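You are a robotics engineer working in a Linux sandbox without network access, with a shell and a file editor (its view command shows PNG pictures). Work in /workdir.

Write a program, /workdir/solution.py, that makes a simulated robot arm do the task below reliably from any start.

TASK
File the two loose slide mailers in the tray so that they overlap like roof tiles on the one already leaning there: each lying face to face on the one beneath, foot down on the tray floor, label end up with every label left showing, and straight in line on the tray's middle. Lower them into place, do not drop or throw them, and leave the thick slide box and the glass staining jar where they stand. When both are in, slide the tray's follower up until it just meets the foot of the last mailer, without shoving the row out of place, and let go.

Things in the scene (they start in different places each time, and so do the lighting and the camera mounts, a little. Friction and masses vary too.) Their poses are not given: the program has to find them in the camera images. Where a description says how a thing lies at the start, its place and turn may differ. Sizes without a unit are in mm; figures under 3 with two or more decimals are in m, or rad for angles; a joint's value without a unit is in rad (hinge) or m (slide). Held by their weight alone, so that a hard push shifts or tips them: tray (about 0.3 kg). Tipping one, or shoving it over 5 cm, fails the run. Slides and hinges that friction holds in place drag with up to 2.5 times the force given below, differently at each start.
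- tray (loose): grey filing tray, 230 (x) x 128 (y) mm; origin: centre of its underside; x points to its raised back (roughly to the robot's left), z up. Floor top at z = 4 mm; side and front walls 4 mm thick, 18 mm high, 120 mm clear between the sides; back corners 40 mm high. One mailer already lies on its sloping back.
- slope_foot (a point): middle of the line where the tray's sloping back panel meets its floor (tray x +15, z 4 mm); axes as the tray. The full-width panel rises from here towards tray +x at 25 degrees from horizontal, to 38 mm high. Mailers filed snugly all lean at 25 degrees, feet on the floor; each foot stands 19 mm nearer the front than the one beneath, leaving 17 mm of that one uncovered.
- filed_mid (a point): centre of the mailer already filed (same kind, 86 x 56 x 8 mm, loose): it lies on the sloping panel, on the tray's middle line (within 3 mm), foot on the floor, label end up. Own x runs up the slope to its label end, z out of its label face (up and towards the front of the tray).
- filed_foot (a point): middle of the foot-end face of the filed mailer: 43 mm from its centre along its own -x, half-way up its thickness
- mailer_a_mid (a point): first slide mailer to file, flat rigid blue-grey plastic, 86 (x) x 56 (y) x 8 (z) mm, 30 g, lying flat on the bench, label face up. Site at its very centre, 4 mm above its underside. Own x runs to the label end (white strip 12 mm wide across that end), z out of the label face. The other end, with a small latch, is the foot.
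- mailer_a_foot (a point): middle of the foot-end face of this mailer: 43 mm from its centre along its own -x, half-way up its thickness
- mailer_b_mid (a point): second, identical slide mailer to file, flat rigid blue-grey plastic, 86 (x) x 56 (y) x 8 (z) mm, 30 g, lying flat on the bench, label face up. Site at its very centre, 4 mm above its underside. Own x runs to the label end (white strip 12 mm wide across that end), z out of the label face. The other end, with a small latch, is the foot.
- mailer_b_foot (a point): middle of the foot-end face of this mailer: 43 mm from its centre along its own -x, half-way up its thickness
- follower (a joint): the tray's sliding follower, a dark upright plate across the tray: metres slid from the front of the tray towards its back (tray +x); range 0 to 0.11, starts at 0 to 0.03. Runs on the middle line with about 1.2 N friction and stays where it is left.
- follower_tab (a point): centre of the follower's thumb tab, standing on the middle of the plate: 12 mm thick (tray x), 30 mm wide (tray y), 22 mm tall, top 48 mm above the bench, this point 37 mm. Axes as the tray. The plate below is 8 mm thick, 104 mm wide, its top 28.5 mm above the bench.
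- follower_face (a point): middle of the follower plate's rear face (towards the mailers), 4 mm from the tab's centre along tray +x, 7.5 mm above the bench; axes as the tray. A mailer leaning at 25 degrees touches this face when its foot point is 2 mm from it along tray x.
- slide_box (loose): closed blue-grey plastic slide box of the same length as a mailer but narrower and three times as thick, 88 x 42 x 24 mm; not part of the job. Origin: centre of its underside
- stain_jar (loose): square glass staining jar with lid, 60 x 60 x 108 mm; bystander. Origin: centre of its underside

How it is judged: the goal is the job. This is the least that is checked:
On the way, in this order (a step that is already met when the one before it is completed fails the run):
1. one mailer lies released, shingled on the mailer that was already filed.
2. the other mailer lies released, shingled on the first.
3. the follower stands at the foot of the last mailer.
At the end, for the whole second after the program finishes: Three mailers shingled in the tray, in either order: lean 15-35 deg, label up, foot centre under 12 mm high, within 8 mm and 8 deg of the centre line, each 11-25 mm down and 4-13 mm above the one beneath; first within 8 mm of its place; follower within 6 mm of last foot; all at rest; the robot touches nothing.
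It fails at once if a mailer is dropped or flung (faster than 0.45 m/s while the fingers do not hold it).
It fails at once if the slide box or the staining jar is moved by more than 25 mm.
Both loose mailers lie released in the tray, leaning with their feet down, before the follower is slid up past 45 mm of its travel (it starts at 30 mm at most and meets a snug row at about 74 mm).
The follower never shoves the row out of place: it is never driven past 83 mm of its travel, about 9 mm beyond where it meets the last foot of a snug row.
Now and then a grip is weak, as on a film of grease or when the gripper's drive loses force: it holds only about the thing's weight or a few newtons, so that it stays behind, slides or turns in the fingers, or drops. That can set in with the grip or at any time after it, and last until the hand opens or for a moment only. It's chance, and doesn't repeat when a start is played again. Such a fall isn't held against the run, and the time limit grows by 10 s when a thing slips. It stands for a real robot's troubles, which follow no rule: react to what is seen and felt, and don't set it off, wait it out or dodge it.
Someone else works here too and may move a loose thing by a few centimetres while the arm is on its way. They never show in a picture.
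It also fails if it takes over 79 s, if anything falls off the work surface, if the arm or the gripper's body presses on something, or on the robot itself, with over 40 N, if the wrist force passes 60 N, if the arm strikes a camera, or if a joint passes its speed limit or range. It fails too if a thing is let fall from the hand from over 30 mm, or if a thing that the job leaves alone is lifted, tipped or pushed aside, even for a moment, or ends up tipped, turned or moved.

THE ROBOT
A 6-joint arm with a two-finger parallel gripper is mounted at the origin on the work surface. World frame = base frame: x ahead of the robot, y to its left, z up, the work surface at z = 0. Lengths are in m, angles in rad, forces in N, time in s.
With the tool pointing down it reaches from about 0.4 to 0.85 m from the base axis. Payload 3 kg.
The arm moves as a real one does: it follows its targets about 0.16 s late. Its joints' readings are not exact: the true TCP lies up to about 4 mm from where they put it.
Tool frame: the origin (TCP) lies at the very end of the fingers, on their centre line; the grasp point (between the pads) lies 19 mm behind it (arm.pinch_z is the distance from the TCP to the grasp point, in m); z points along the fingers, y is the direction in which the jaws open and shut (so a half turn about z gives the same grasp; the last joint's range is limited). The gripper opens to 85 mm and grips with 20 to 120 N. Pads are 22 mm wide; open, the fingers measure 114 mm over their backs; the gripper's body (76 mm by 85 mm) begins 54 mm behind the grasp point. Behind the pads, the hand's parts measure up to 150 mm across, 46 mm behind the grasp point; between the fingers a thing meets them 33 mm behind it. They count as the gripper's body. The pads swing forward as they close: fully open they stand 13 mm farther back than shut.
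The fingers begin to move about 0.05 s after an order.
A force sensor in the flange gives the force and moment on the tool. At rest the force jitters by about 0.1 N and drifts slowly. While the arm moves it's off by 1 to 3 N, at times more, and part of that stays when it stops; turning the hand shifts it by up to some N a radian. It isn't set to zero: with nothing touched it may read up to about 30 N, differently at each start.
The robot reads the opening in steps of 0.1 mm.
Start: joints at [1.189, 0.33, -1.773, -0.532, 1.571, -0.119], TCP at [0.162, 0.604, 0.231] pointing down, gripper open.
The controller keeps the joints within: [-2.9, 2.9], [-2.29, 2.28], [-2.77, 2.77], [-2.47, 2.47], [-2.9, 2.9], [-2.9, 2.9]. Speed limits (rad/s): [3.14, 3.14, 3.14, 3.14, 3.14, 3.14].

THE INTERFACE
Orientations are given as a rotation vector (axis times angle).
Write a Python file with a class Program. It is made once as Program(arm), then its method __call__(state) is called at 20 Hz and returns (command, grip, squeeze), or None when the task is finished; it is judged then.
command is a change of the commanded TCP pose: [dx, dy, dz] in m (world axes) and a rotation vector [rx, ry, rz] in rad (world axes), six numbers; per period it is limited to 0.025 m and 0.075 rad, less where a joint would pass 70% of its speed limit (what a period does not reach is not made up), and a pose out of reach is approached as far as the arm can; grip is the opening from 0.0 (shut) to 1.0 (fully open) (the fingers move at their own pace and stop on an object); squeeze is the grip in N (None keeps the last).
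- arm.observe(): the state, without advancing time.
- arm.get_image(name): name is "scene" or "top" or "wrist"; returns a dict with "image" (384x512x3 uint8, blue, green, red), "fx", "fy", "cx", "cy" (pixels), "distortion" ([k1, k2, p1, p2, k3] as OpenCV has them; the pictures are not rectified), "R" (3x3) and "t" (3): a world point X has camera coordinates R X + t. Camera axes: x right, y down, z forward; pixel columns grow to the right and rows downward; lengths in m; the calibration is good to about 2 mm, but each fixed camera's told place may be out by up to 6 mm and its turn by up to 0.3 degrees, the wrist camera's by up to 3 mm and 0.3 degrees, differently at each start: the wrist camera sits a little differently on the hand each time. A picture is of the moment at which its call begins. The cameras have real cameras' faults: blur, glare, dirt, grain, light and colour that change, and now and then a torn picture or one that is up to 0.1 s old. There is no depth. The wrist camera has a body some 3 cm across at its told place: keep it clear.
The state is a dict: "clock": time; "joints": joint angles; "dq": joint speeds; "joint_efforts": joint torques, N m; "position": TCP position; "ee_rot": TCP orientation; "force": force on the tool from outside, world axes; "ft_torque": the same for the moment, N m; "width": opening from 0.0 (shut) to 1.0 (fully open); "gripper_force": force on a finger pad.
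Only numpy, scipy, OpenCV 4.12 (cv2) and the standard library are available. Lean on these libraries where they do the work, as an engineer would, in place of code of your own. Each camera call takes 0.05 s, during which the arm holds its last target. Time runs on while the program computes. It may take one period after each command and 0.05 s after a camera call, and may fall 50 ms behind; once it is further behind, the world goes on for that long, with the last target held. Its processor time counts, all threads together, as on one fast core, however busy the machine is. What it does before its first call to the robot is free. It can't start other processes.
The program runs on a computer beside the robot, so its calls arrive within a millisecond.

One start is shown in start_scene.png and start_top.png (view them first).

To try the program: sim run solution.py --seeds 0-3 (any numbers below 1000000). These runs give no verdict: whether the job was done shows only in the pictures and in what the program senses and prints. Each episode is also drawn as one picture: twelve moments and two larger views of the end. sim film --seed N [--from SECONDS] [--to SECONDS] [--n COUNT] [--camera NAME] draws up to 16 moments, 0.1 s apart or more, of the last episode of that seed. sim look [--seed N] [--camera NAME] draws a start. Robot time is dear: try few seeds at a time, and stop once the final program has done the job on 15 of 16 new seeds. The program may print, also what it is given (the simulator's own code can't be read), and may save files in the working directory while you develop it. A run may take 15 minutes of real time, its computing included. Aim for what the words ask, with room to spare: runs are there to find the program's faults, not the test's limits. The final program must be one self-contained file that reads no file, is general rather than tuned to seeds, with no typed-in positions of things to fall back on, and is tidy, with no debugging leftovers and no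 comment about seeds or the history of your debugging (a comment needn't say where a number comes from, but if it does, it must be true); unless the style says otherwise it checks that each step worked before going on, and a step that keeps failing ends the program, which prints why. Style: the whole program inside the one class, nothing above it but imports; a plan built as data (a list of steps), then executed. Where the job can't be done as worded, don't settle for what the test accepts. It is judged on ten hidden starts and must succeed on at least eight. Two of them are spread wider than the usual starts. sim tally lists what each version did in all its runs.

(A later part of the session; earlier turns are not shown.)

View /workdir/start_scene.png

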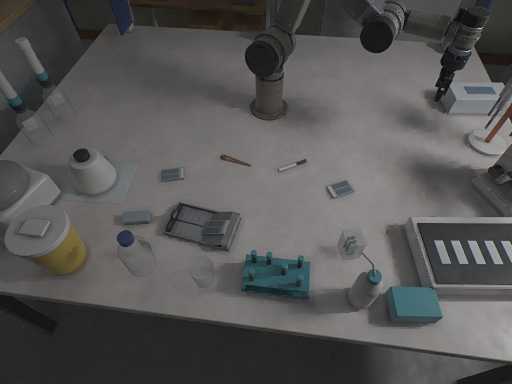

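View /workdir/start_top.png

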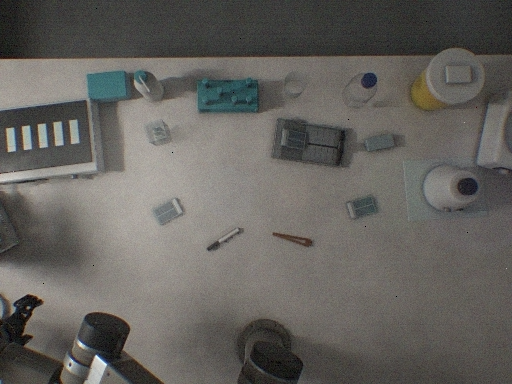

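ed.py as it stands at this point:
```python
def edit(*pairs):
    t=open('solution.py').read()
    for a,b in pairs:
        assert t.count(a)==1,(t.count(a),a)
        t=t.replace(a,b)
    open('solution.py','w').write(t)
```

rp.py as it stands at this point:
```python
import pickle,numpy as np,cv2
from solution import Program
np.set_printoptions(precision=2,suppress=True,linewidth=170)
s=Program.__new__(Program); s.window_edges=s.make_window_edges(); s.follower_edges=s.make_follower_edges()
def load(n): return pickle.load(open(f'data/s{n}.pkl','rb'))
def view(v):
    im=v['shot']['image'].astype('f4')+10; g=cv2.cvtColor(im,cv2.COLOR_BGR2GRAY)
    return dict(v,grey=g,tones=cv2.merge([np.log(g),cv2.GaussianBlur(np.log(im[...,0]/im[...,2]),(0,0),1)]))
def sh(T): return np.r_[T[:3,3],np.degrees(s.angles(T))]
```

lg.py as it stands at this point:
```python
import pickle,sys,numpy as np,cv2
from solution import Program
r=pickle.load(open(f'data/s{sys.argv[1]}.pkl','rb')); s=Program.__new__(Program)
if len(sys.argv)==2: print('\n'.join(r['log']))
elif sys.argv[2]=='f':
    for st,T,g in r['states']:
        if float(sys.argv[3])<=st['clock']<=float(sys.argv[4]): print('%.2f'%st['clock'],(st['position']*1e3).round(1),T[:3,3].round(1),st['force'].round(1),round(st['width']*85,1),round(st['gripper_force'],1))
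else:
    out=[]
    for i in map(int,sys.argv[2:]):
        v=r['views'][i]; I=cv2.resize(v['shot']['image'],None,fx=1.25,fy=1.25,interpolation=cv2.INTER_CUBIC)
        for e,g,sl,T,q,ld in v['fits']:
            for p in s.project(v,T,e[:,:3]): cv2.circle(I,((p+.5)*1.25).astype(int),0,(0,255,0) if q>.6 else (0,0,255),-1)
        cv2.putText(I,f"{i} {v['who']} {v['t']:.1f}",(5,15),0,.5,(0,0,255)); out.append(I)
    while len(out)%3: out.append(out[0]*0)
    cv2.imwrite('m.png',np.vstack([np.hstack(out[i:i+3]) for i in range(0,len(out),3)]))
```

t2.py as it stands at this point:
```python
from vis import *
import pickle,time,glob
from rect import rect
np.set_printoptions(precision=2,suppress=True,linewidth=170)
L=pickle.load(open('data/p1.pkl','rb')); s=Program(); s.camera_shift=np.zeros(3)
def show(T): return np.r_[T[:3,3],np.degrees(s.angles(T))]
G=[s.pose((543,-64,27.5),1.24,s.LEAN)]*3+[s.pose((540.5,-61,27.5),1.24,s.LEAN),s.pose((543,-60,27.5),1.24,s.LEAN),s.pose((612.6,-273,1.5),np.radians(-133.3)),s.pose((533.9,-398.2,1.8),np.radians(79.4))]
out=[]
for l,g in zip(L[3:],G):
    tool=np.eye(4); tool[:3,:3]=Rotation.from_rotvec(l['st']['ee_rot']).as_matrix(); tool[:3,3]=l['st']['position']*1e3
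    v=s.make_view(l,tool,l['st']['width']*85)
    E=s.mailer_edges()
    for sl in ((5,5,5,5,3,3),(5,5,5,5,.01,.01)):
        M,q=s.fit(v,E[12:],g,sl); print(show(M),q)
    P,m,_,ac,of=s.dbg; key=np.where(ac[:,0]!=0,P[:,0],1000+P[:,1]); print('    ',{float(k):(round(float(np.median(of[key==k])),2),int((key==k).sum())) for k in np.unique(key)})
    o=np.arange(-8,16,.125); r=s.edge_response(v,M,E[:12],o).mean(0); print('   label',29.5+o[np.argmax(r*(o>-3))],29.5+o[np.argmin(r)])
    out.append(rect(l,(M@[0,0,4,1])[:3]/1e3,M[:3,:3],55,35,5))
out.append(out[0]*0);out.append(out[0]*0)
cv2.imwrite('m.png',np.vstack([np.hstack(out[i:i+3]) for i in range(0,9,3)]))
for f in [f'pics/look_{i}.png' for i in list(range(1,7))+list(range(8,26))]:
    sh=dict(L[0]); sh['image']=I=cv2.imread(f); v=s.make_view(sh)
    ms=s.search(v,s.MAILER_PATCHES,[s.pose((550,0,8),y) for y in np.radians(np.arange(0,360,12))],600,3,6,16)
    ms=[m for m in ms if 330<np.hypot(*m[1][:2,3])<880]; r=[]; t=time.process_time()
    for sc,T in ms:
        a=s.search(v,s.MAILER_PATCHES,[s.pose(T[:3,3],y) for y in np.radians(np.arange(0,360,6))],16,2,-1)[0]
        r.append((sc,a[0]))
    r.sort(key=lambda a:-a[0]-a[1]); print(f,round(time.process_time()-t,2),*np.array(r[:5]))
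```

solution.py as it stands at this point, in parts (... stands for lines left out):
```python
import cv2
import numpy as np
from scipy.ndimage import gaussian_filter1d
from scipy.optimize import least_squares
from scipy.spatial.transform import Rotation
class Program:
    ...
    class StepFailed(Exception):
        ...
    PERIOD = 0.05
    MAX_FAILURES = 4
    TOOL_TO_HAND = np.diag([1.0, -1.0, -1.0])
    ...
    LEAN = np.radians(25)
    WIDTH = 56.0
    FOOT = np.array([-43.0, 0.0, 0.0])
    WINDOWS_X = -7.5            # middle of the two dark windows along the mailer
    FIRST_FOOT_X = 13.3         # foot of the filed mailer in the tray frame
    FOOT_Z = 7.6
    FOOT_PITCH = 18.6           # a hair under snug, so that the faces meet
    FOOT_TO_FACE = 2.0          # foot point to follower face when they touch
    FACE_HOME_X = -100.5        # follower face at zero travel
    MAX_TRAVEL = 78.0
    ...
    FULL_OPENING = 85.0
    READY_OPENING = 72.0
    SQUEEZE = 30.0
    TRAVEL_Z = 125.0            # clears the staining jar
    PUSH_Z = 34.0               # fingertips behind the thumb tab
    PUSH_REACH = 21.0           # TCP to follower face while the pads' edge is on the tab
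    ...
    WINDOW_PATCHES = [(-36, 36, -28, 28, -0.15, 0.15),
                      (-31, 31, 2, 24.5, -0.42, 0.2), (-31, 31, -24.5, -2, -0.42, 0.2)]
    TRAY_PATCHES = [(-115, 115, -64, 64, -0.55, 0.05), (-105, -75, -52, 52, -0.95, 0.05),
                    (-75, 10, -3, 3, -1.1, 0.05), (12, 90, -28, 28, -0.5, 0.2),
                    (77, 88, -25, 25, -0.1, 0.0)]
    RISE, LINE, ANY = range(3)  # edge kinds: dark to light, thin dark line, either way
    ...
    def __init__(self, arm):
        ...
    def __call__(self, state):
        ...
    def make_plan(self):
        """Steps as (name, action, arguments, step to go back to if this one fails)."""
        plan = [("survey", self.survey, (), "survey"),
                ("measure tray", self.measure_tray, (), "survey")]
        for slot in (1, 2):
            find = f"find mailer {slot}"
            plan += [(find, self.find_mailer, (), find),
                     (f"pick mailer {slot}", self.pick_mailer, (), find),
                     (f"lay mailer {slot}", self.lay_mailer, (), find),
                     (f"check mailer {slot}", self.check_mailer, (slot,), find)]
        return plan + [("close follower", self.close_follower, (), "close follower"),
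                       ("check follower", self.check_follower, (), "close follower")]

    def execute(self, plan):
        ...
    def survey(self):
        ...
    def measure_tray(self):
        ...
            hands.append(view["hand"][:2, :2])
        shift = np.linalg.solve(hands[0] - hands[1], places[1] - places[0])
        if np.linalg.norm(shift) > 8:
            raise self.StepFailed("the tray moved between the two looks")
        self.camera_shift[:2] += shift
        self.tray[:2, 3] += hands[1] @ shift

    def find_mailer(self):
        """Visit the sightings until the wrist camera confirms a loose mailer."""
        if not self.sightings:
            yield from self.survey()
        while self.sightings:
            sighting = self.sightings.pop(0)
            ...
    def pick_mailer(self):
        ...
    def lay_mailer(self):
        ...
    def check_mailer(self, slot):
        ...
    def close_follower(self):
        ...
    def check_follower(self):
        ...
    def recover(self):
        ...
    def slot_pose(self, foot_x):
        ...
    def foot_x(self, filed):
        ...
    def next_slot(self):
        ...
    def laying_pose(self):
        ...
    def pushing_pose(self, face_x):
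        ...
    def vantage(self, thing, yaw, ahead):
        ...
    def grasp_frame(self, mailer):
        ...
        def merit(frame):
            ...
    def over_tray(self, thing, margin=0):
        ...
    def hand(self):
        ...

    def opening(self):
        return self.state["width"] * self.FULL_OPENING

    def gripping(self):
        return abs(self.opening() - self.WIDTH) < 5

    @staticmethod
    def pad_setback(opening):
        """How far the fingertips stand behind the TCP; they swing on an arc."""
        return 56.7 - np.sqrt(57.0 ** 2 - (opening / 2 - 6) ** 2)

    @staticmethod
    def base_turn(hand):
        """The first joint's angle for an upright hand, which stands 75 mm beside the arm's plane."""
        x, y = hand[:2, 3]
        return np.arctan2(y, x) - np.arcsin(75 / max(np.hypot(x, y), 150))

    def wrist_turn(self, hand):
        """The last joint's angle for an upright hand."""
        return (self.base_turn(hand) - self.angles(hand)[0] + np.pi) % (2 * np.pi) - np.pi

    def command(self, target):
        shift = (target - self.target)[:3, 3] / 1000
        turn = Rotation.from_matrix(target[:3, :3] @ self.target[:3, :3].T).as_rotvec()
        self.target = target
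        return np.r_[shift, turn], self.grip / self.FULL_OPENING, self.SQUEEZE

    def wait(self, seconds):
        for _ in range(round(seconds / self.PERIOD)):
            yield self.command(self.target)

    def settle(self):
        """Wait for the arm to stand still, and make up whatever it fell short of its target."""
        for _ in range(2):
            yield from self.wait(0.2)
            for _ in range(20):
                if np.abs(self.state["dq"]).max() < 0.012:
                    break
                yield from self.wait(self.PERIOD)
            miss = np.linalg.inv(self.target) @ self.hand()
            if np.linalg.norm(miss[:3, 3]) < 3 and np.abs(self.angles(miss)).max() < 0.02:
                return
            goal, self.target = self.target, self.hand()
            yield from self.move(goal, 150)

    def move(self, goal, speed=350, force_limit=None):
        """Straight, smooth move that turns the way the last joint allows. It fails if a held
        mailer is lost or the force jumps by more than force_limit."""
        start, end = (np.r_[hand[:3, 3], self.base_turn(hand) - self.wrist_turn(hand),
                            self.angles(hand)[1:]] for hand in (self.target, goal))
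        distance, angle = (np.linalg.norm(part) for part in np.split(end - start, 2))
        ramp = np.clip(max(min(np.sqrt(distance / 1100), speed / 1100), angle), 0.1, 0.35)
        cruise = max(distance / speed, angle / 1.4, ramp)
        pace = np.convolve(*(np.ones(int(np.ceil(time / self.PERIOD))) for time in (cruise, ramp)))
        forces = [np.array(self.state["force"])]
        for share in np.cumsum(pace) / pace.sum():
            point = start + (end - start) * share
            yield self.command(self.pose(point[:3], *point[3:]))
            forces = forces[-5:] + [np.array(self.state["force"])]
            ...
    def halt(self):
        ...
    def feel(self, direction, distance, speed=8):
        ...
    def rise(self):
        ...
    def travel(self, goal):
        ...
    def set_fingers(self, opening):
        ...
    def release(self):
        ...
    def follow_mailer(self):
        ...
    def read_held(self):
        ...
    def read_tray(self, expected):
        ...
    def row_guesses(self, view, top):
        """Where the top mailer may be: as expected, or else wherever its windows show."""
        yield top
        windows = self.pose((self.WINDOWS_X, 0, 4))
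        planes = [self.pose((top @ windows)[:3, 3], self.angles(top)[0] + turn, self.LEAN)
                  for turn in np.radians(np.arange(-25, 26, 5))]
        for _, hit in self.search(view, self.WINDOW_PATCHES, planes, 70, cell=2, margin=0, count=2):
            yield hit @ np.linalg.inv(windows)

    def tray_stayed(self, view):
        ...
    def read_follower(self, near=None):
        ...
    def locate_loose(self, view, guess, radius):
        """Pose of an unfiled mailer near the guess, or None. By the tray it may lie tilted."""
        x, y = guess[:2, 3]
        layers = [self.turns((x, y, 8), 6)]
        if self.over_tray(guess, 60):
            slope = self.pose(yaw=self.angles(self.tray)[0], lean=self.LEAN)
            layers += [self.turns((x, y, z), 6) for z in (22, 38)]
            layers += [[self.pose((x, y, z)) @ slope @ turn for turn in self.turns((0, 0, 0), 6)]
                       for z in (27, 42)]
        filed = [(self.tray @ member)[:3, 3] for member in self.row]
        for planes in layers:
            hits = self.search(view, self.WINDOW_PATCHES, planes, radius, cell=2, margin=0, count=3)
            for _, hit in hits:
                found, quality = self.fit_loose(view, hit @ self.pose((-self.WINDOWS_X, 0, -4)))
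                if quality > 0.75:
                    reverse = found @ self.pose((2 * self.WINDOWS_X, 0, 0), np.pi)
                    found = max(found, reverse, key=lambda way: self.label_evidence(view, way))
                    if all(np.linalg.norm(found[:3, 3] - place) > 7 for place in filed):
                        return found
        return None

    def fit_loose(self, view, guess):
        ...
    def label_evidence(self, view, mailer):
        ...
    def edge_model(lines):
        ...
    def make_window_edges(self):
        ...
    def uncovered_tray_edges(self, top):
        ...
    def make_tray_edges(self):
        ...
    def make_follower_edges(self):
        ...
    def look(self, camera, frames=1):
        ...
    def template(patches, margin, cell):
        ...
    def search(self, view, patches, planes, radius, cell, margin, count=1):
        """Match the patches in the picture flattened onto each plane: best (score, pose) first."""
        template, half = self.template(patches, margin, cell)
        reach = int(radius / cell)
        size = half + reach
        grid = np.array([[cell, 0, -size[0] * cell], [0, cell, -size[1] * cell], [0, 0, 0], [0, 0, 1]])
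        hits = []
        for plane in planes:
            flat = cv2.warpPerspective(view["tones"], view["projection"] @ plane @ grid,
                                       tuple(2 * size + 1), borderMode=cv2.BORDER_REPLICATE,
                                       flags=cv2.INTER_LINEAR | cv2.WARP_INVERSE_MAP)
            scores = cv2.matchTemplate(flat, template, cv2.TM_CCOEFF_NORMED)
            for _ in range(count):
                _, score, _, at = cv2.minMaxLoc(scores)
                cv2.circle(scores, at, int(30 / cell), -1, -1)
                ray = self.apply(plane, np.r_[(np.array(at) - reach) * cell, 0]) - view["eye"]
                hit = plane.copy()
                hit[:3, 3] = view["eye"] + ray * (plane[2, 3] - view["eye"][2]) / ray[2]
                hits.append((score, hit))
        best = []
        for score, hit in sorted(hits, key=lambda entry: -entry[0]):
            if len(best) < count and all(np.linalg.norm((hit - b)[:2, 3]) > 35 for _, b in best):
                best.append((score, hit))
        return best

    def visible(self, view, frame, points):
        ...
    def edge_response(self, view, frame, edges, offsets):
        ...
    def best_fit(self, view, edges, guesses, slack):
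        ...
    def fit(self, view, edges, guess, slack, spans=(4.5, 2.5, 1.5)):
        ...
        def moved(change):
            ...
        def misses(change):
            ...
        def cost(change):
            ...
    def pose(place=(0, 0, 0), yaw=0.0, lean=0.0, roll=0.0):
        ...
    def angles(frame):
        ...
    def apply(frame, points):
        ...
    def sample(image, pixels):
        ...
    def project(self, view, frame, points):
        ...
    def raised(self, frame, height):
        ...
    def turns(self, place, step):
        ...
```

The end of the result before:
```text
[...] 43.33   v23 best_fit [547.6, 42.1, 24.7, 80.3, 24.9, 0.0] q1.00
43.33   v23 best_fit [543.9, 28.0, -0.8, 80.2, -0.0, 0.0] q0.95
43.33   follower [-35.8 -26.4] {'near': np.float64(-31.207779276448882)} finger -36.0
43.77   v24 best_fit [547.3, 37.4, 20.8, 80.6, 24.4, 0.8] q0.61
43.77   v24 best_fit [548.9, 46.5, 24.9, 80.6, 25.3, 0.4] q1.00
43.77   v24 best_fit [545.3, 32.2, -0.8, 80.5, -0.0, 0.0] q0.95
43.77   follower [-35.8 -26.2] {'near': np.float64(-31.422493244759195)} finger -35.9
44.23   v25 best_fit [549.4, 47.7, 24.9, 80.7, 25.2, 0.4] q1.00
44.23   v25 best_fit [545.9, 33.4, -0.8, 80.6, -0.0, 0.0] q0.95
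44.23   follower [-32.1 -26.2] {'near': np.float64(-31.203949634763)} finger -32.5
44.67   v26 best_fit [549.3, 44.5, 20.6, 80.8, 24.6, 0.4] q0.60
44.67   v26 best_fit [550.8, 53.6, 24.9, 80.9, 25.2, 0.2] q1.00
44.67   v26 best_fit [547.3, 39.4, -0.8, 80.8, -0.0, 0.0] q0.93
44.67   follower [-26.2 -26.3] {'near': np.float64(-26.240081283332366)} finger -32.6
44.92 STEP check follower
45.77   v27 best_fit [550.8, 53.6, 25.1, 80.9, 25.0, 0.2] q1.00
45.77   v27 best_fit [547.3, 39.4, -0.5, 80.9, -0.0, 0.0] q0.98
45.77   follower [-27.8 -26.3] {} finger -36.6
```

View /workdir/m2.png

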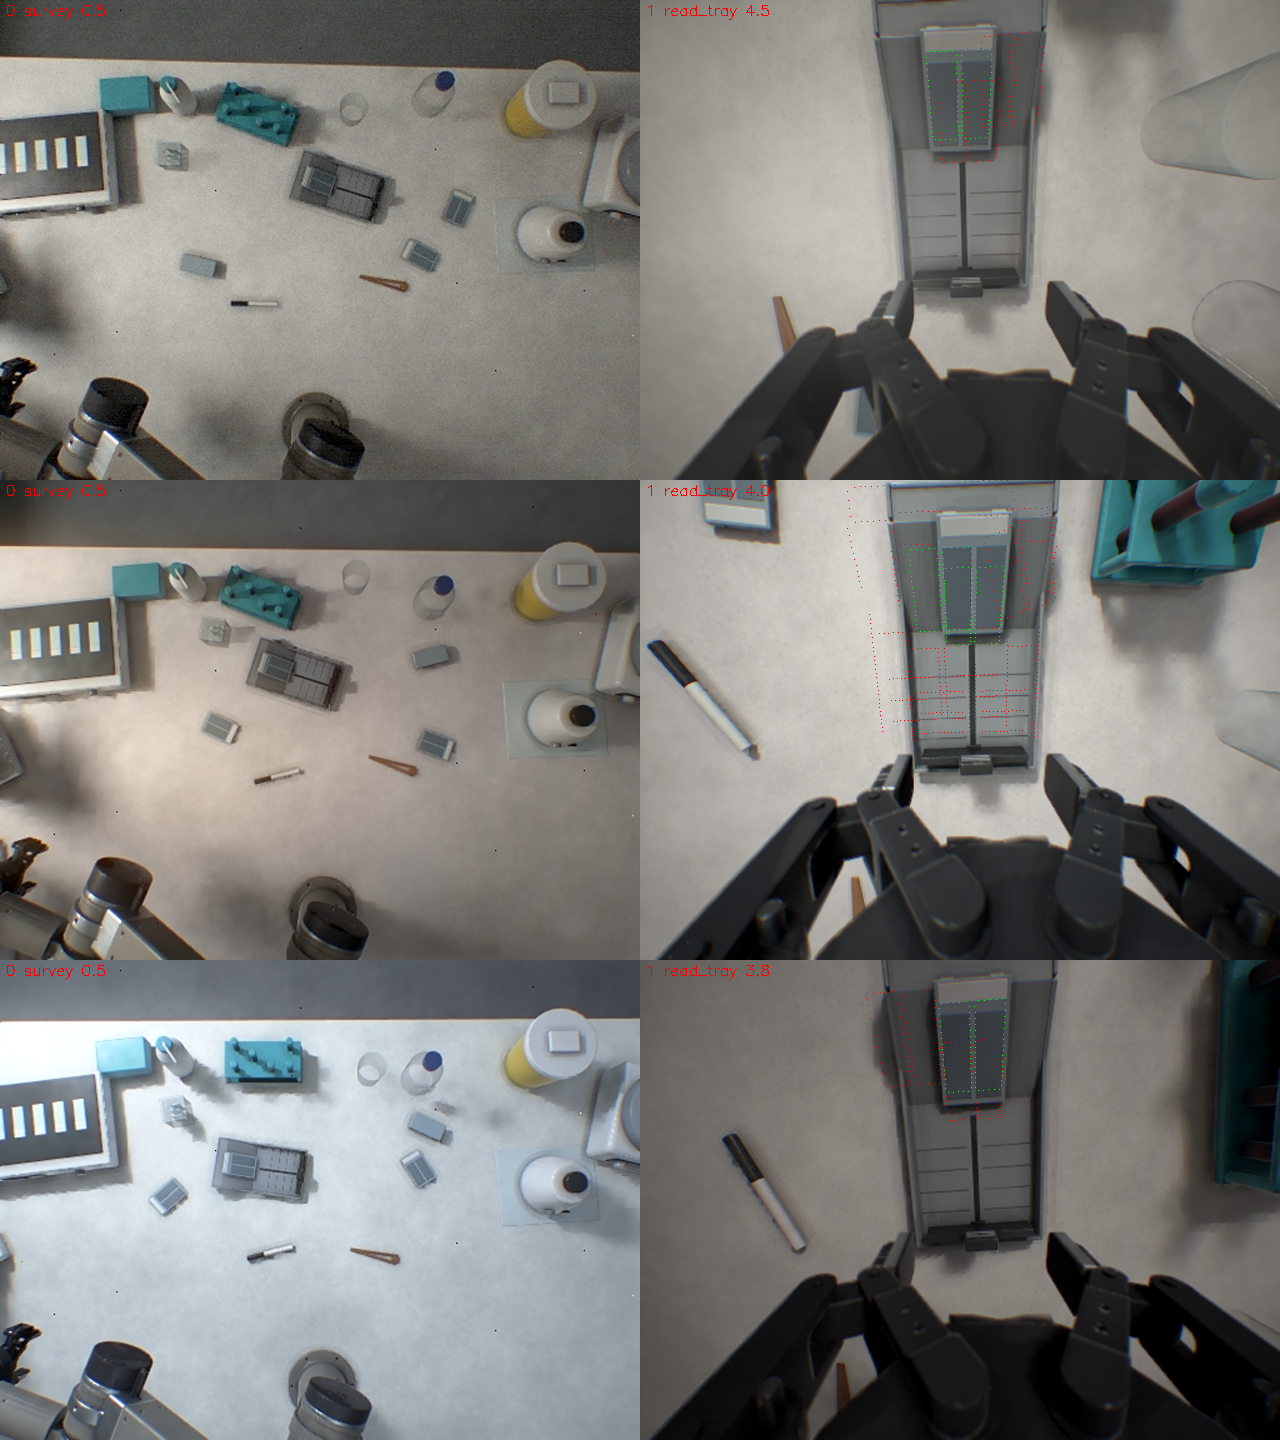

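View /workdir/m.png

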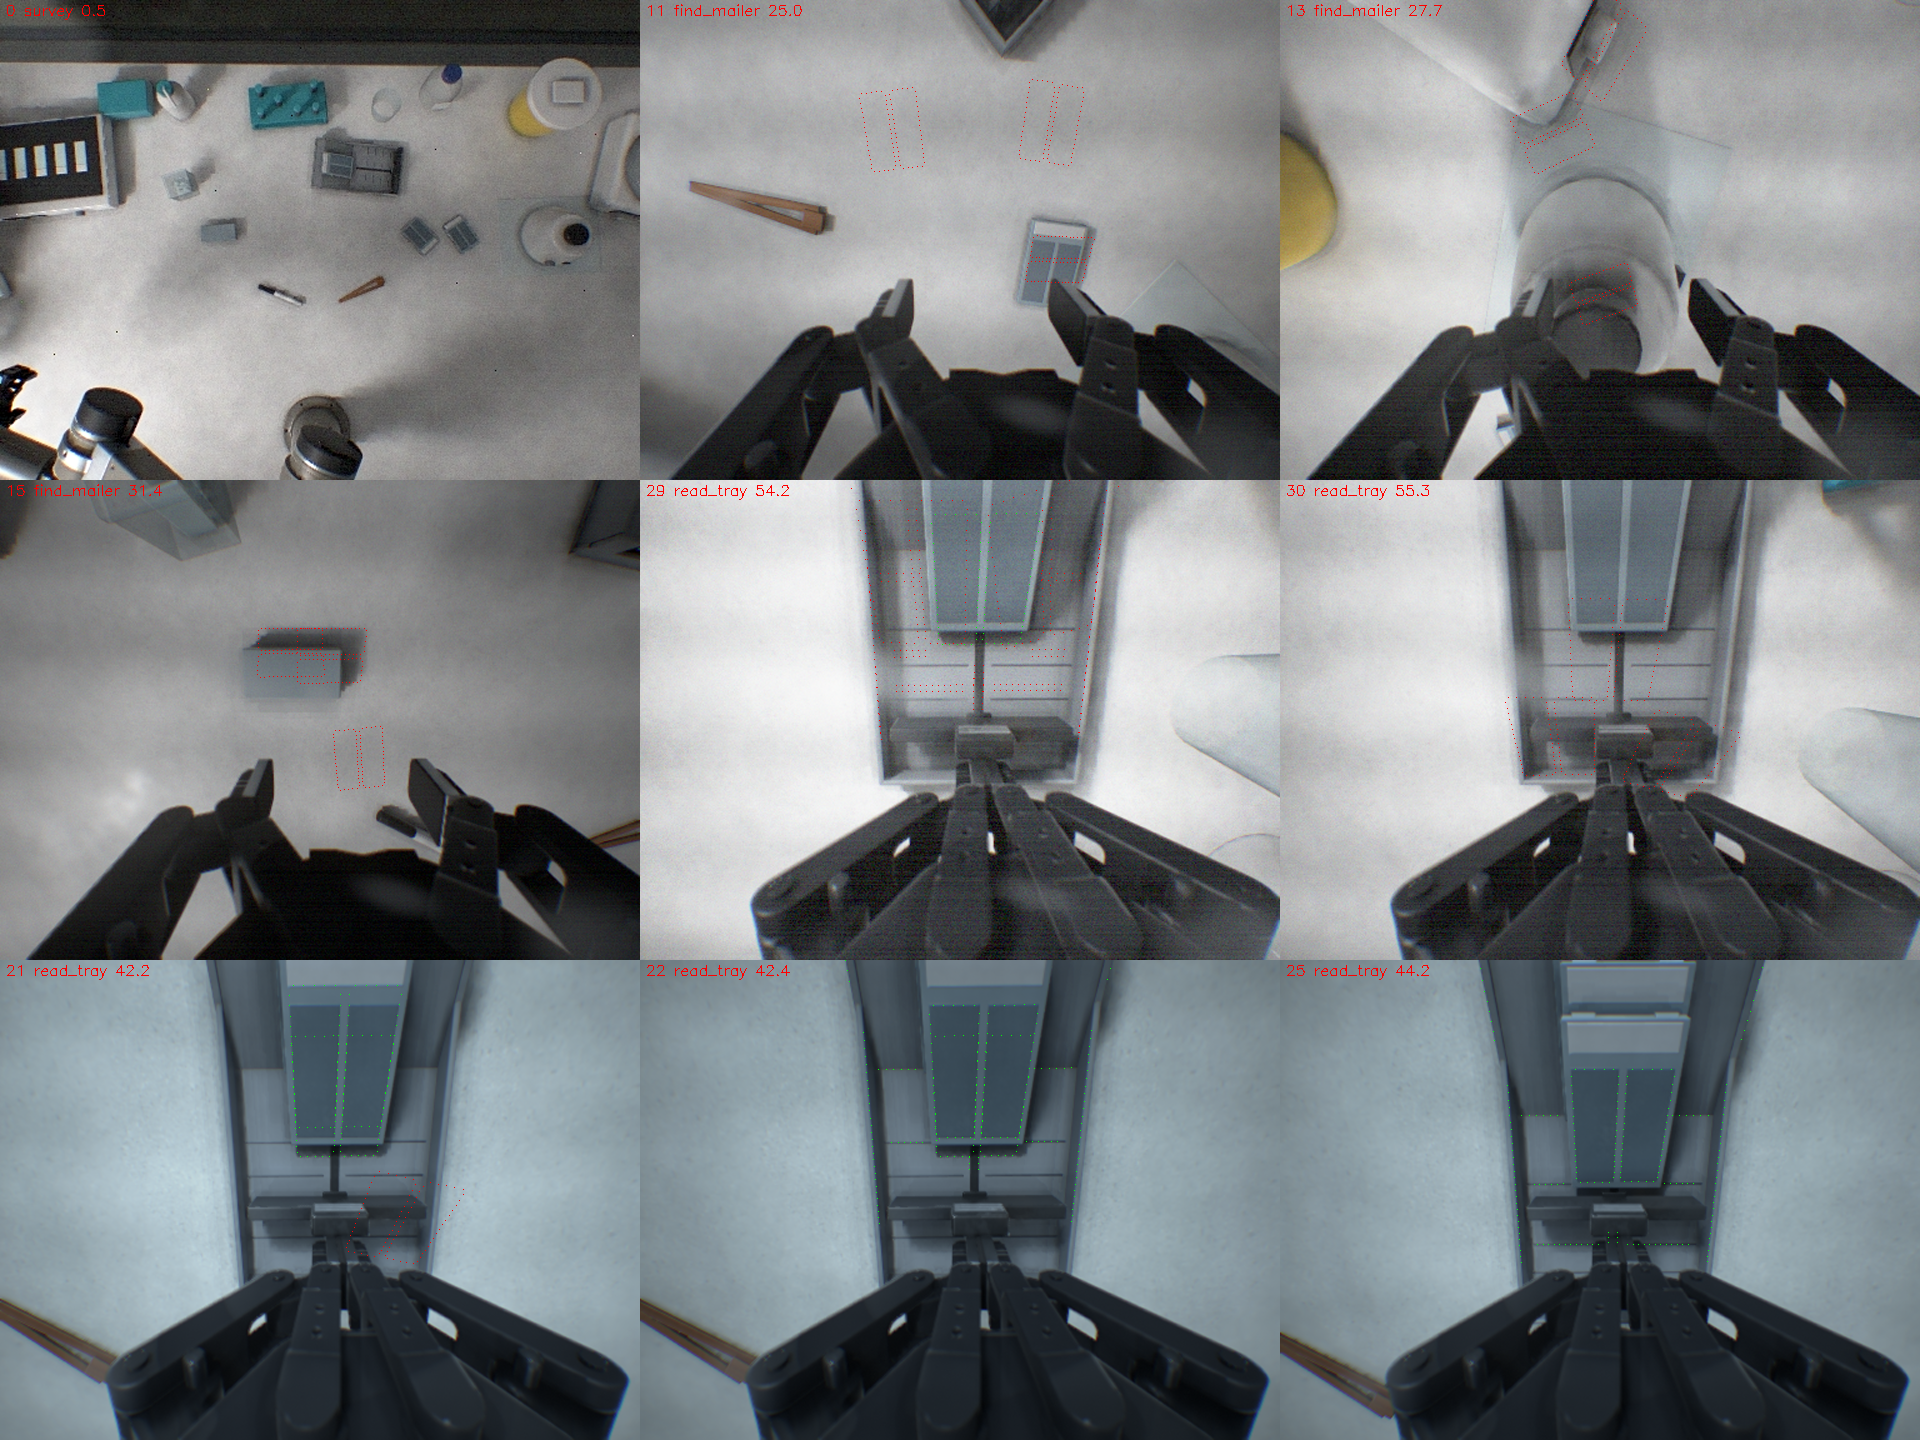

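```bash
cd /workdir; python3 - <<'E'
from ed import edit
t=open('solution.py').read()
a=t.index('    @staticmethod\n    def template('); b=t.index('            for _ in range(count):')
edit((t[a:b],'''    @staticmethod
    def draw(patches, margin, cell):
        """The patches as a two-channel picture at `cell` mm a pixel."""
        half = np.round((np.array(patches[0])[[1, 3]] + margin) / cell).astype(int)
        x, y = (np.arange(-h, h + 1) * cell for h in half)
        image = np.zeros((len(y), len(x), 2))
        for x0, x1, y0, y1, *tone in patches:
            cover = np.outer(np.clip(np.minimum(y - y0, y1 - y) / cell + 0.5, 0, 1),
                             np.clip(np.minimum(x - x0, x1 - x) / cell + 0.5, 0, 1))
            image += cover[..., None] * (tone - image)
        return cv2.GaussianBlur(image.astype(np.float32), (0, 0), 0.7)

    @staticmethod
    def edge_directions(tones):
        """Brightness gradients, scaled so that faint and strong edges count alike."""
        grey = cv2.GaussianBlur(tones[..., 0], (0, 0), 0.6)
        dx, dy = cv2.Sobel(grey, -1, 1, 0), cv2.Sobel(grey, -1, 0, 1)
        size = np.sqrt(dx * dx + dy * dy + 0.15 ** 2)
        return cv2.merge([dx / size, dy / size])

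    def search_windows(self, view, planes, radius, count=1):
        """Search for the outline of a mailer's two windows."""
        return self.search(view, self.WINDOW_PATCHES, planes, radius, 1.5, -1, count, by_edges=True)

    def search(self, view, patches, planes, radius, cell, margin, count=1, by_edges=False):
        """Match the patches in the picture flattened onto each plane: best (score, pose) first."""
        template = self.draw(patches, margin, cell)
        if by_edges:
            template = self.edge_directions(template) ** 3
            template /= 2 * np.abs(template).sum(axis=(0, 1))
        reach = int(radius / cell)
        size = np.array(template.shape[1::-1]) // 2 + reach
        grid = np.array([[cell, 0, -size[0] * cell], [0, cell, -size[1] * cell], [0, 0, 0], [0, 0, 1]])
        hits = []
        for plane in planes:
            flat = cv2.warpPerspective(view["tones"], view["projection"] @ plane @ grid,
                                       tuple(2 * size + 1), borderMode=cv2.BORDER_REPLICATE,
                                       flags=cv2.INTER_LINEAR | cv2.WARP_INVERSE_MAP)
            if by_edges:
                scores = cv2.matchTemplate(self.edge_directions(flat), template, cv2.TM_CCORR)
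            else:
                scores = cv2.matchTemplate(flat, template, cv2.TM_CCOEFF_NORMED)
'''),
("self.search(view, self.WINDOW_PATCHES, planes, 70, cell=2, margin=0, count=2)","self.search_windows(view, planes, 70, count=2)"),
('''            hits = self.search(view, self.WINDOW_PATCHES, planes, radius, cell=2, margin=0, count=3)
''','''            hits = self.search_windows(view, planes, radius, count=3)
'''))
E
cat > t4.py <<'E'
from rp import *
import time
for n in range(8):
    r=load(n); o=[]
    for i,v in enumerate(r['views']):
        if v['who']=='read_tray' and (i<3 or n not in(2,4,5)) and i<42:
            v=view(v); s.tray=v['tray']; top=s.tray@v['row'][-1]
            g=list(s.row_guesses(v,top))[1]; T,q=s.fit(v,s.window_edges,g,(5,5,4,5,2,1)); o.append('%d:%.2f'%(i,q))
        if v['who']=='find_mailer':
            v=view(v); c=s.apply(v['hand'],np.array([40,0,0])); t=time.process_time(); h=s.search_windows(v,s.turns((*c[:2],8),6),90,3); o.append('F%d:%s %.2fs'%(i,np.array([a for a,_ in h]),time.process_time()-t))
    print(n,*o)
v0=load(0)['views'][0]
for f in [f'pics/look_{i}.png' for i in list(range(1,7))+list(range(8,26))]:
    v=view(dict(v0,shot=dict(image=cv2.imread(f))))
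    ms=s.search(v,s.WINDOW_PATCHES,s.turns((550,0,8),12),600,3,8,16); r=[]
    for k,(sc,T) in enumerate(ms):
      if 330<np.hypot(*T[:2,3])<880:
        r.append((k,sc,s.search_windows(v,s.turns(T[:3,3],6),12)[0][0]))
    r.sort(key=lambda a:-a[2]); print(f,*np.array(r[:5]))
E
python3 t4.py; python3 lg.py 3 f 52.7 53.7;  python3 lg.py 3 f 55.8 56.6
```

```text
0 1:1.00 2:1.00 F3:[0.83 0.4  0.32] 0.06s 7:1.00
1 1:1.00 2:1.00 F3:[0.77 0.5  0.35] 0.06s 7:1.00 10:1.00 F11:[0.87 0.43 0.24] 0.06s 15:1.00 18:1.00 19:1.00 20:1.00 21:1.00 22:1.00 23:1.00 24:1.00
2 1:1.00 2:1.00
3 1:1.00 2:1.00 F3:[0.75 0.4  0.35] 0.06s 7:1.00 10:1.00 F11:[0.73 0.39 0.18] 0.06s 15:1.00 18:1.00 19:1.00 20:0.88 21:0.64 22:0.64 23:0.64 24:0.64 25:1.00 26:0.64 27:0.65 28:0.65 29:0.65 30:0.65 31:1.00 32:1.00 33:1.00 34:1.00 35:1.00 36:1.00 37:1.00 38:1.00 39:1.00 40:1.00 41:1.00
4 1:1.00 2:1.00
5 1:1.00 2:1.00
6 1:1.00 2:1.00 F3:[0.72 0.72 0.46] 0.06s 7:1.00 10:1.00 F11:[0.51 0.42 0.29] 0.06s F12:[0.56 0.38 0.28] 0.06s F13:[0.41 0.39 0.38] 0.06s F14:[0.42 0.4  0.39] 0.06s F15:[0.55 0.44 0.26] 0.06s F16:[0.55 0.46 0.25] 0.06s F18:[0.7  0.46 0.22] 0.06s F19:[0.74 0.35 0.24] 0.06s 23:1.00 26:1.00 27:1.00 28:0.87 29:0.85 30:0.50 31:0.42 32:0.49 33:0.42 34:1.00 35:1.00 36:1.00 37:1.00 38:1.00 39:1.00 40:1.00 41:1.00
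7 1:1.00 2:1.00 F3:[0.85 0.56 0.42] 0.06s 7:1.00 10:1.00 F11:[0.8  0.5  0.43] 0.06s 15:1.00 18:1.00 19:1.00 20:1.00 21:1.00 22:1.00 23:1.00 24:1.00 25:1.00 26:1.00 27:1.00
pics/look_1.png [0.   0.89 0.9 ] [1.   0.85 0.84] [2.   0.76 0.61] [9.   0.59 0.56] [13.    0.54  0.54]
pics/look_2.png [1.   0.88 0.84] [0.   0.89 0.83] [3.   0.74 0.64] [8.   0.6  0.55] [11.    0.57  0.47]
pics/look_3.png [1.   0.89 0.86] [0.   0.9  0.82] [2.   0.72 0.68] [8.   0.6  0.54] [4.   0.69 0.54]
pics/look_4.png [0.   0.86 0.84] [3.   0.69 0.73] [7.   0.59 0.66] [1.   0.72 0.62] [8.   0.58 0.61]
pics/look_5.png [1.   0.86 0.88] [0.   0.91 0.87] [3.   0.71 0.67] [4.   0.66 0.54] [6.   0.62 0.51]
pics/look_6.png [0.   0.87 0.85] [4.   0.74 0.81] [1.   0.76 0.61] [15.    0.55  0.52] [5.   0.65 0.51]
pics/look_8.png [1.   0.89 0.85] [0.   0.9  0.85] [2.   0.76 0.67] [14.    0.53  0.55] [12.    0.54  0.52]
pics/look_9.png [0.   0.92 0.88] [1.   0.84 0.85] [2.   0.75 0.63] [13.    0.57  0.51] [8.   0.62 0.49]
pics/look_10.png [0.   0.9  0.85] [2.   0.74 0.82] [3.   0.73 0.6 ] [10.    0.55  0.54] [4.   0.68 0.48]
pics/look_11.png [1.   0.85 0.81] [0.   0.89 0.75] [2.   0.74 0.64] [9.   0.5  0.57] [5.   0.62 0.55]
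pics/look_12.png [0.   0.85 0.79] [2.   0.75 0.77] [1.   0.76 0.68] [6.   0.61 0.62] [5.   0.63 0.55]
pics/look_13.png [1.  0.9 0.9] [0.   0.92 0.84] [11.    0.53  0.69] [2.   0.75 0.64] [12.    0.52  0.58]
pics/look_14.png [0.   0.89 0.9 ] [1.   0.87 0.81] [2.   0.73 0.59] [8.   0.65 0.58] [13.    0.56  0.51]
pics/look_15.png [0.   0.92 0.83] [1.   0.92 0.81] [2.   0.75 0.65] [4.   0.66 0.56] [5.   0.62 0.51]
pics/look_16.png [1.   0.8  0.81] [0.   0.88 0.8 ] [2.   0.75 0.63] [13.    0.55  0.58] [8.   0.6  0.55]
pics/look_17.png [0.   0.91 0.86] [1.   0.9  0.82] [3.   0.74 0.57] [5.   0.64 0.49] [14.    0.57  0.46]
pics/look_18.png [0.   0.86 0.88] [1.   0.75 0.73] [2.   0.74 0.61] [14.    0.55  0.54] [7.   0.58 0.53]
pics/look_19.png [0.   0.93 0.92] [1.   0.92 0.89] [2.   0.76 0.64] [5.   0.67 0.58] [7.   0.61 0.53]
pics/look_20.png [1.   0.88 0.84] [0.   0.89 0.8 ] [2.   0.75 0.62] [9.   0.54 0.58] [14.    0.52  0.55]
pics/look_21.png [0.   0.89 0.86] [1.   0.89 0.82] [2.   0.75 0.66] [7.   0.68 0.52] [11.    0.6   0.52]
pics/look_22.png [1.   0.92 0.87] [0.   0.92 0.85] [2.   0.76 0.68] [14.    0.55  0.6 ] [8.   0.63 0.59]
pics/look_23.png [0.   0.93 0.91] [1.   0.93 0.88] [2.   0.75 0.66] [8.   0.62 0.58] [5.   0.65 0.5 ]
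pics/look_24.png [1.   0.87 0.87] [0.   0.87 0.83] [2.   0.7  0.61] [12.    0.57  0.6 ] [7.   0.62 0.57]
pics/look_25.png [0.   0.88 0.8 ] [1.   0.77 0.76] [2.   0.73 0.64] [13.    0.51  0.56] [3.   0.66 0.55]
52.79 [ 548.  -132.3   32.8] [ 547.9 -131.4   32.7] [ 3.3 -1.7 -1.8] 0.0 0.9
52.84 [ 548.  -132.2   32.7] [ 547.8 -129.3   32.7] [ 3.5 -1.9 -1.5] 0.0 0.9
52.89 [ 548.1 -131.7   32.8] [ 547.8 -127.2   32.7] [ 4.5 -2.5 -0.8] 0.0 1.0
52.94 [ 548.  -130.5   32.8] [ 547.7 -125.    32.7] [ 3.7 -1.8 -0.7] 0.0 0.9
52.99 [ 547.9 -128.9   32.8] [ 547.6 -122.9   32.7] [ 3.9 -2.3 -0.6] 0.0 1.1
53.04 [ 547.9 -127.    32.8] [ 547.6 -120.8   32.7] [ 3.8 -2.1 -0.3] 0.0 1.2
53.09 [ 547.8 -125.    32.8] [ 547.5 -118.7   32.7] [ 3.7 -1.9 -0.2] 0.0 1.2
53.14 [ 547.8 -122.9   32.8] [ 547.4 -116.5   32.7] [ 3.6 -2.9 -0. ] 0.0 1.3
53.19 [ 547.7 -120.9   32.8] [ 547.4 -114.4   32.6] [ 3.6 -2.9  0.1] 0.0 1.3
53.24 [ 547.7 -118.8   32.8] [ 547.3 -112.3   32.6] [ 3.8 -2.6  0.5] 0.0 1.3
53.29 [ 547.6 -116.6   32.8] [ 547.3 -110.2   32.6] [ 3.  -2.6  1.1] 0.0 1.4
53.34 [ 547.6 -114.5   32.8] [ 547.2 -108.    32.6] [ 2.4 -2.2  2.4] 0.0 1.4
53.39 [ 547.5 -112.4   32.7] [ 547.2 -107.    32.6] [ 2.7 -2.9  1.6] 0.0 1.4
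53.44 [ 547.3 -110.4   32.7] [ 547.2 -107.    32.6] [ 2.6 -3.   1.5] 0.0 1.4
53.49 [ 547.3 -108.8   32.7] [ 547.2 -107.    32.6] [ 2.6 -2.9  1. ] 0.0 1.3
53.54 [ 547.3 -107.9   32.7] [ 547.2 -107.    32.6] [ 2.3 -2.8  1.4] 0.0 1.3
53.59 [ 547.3 -107.3   32.6] [ 547.2 -107.    32.6] [ 2.3 -3.   1.3] -0.0 1.3
53.64 [ 547.3 -107.1   32.6] [ 547.2 -107.    32.6] [ 2.3 -2.9  1.9] -0.0 1.3
55.84 [546.  -58.8  32.7] [545.9 -58.7  32.7] [ 3.5 -2.4  0.2] 0.0 1.2
55.94 [546.  -58.6  32.7] [546.  -59.6  32.7] [ 3.8 -2.5  0.2] 0.0 1.3
55.99 [546.  -58.6  32.8] [546.1 -61.2  32.7] [ 3.7 -2.4  0.2] 0.0 1.2
56.04 [546.1 -58.6  32.7] [546.2 -62.9  32.7] [ 3.6 -2.5  0.1] 0.0 1.2
56.09 [546.  -58.6  32.7] [546.3 -63.7  32.7] [ 3.6 -2.4  0.3] 0.0 1.2
56.14 [546.  -58.6  32.7] [546.3 -63.7  34.7] [ 3.7 -2.3  0.2] 0.0 1.2
56.19 [546.  -58.6  32.8] [546.3 -63.7  38.7] [ 3.1 -1.6 -2.1] 0.0 0.8
56.24 [546.8 -59.   34.6] [546.3 -63.7  44.7] [ 4.1 -0.1 -0.6] 0.0 0.0
56.29 [547.1 -59.8  37.4] [546.3 -63.7  52.7] [ 3.5 -0.4 -0.7] 0.0 0.0
56.34 [546.8 -60.4  41.1] [546.3 -63.7  62.7] [ 2.9  0.  -0.5] 0.0 0.0
56.39 [546.7 -60.9  46.8] [546.3 -63.7  70.7] [3.9 0.1 0.3] 0.0 0.0
56.44 [546.6 -61.1  54. ] [546.3 -63.7  76.7] [3.4 0.2 0.1] 0.0 0.0
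56.49 [546.3 -61.2  61.3] [546.3 -63.7  80.7] [ 3.8 -0.1  0.7] 0.0 0.0
56.54 [545.8 -61.1  67.8] [546.3 -63.7  82.7] [2.9 0.9 0.3] 0.0 0.0
56.59 [545.2 -60.9  73. ] [546.3 -63.7  82.7] [3.7 1.1 0.9] 0.0 0.0
```

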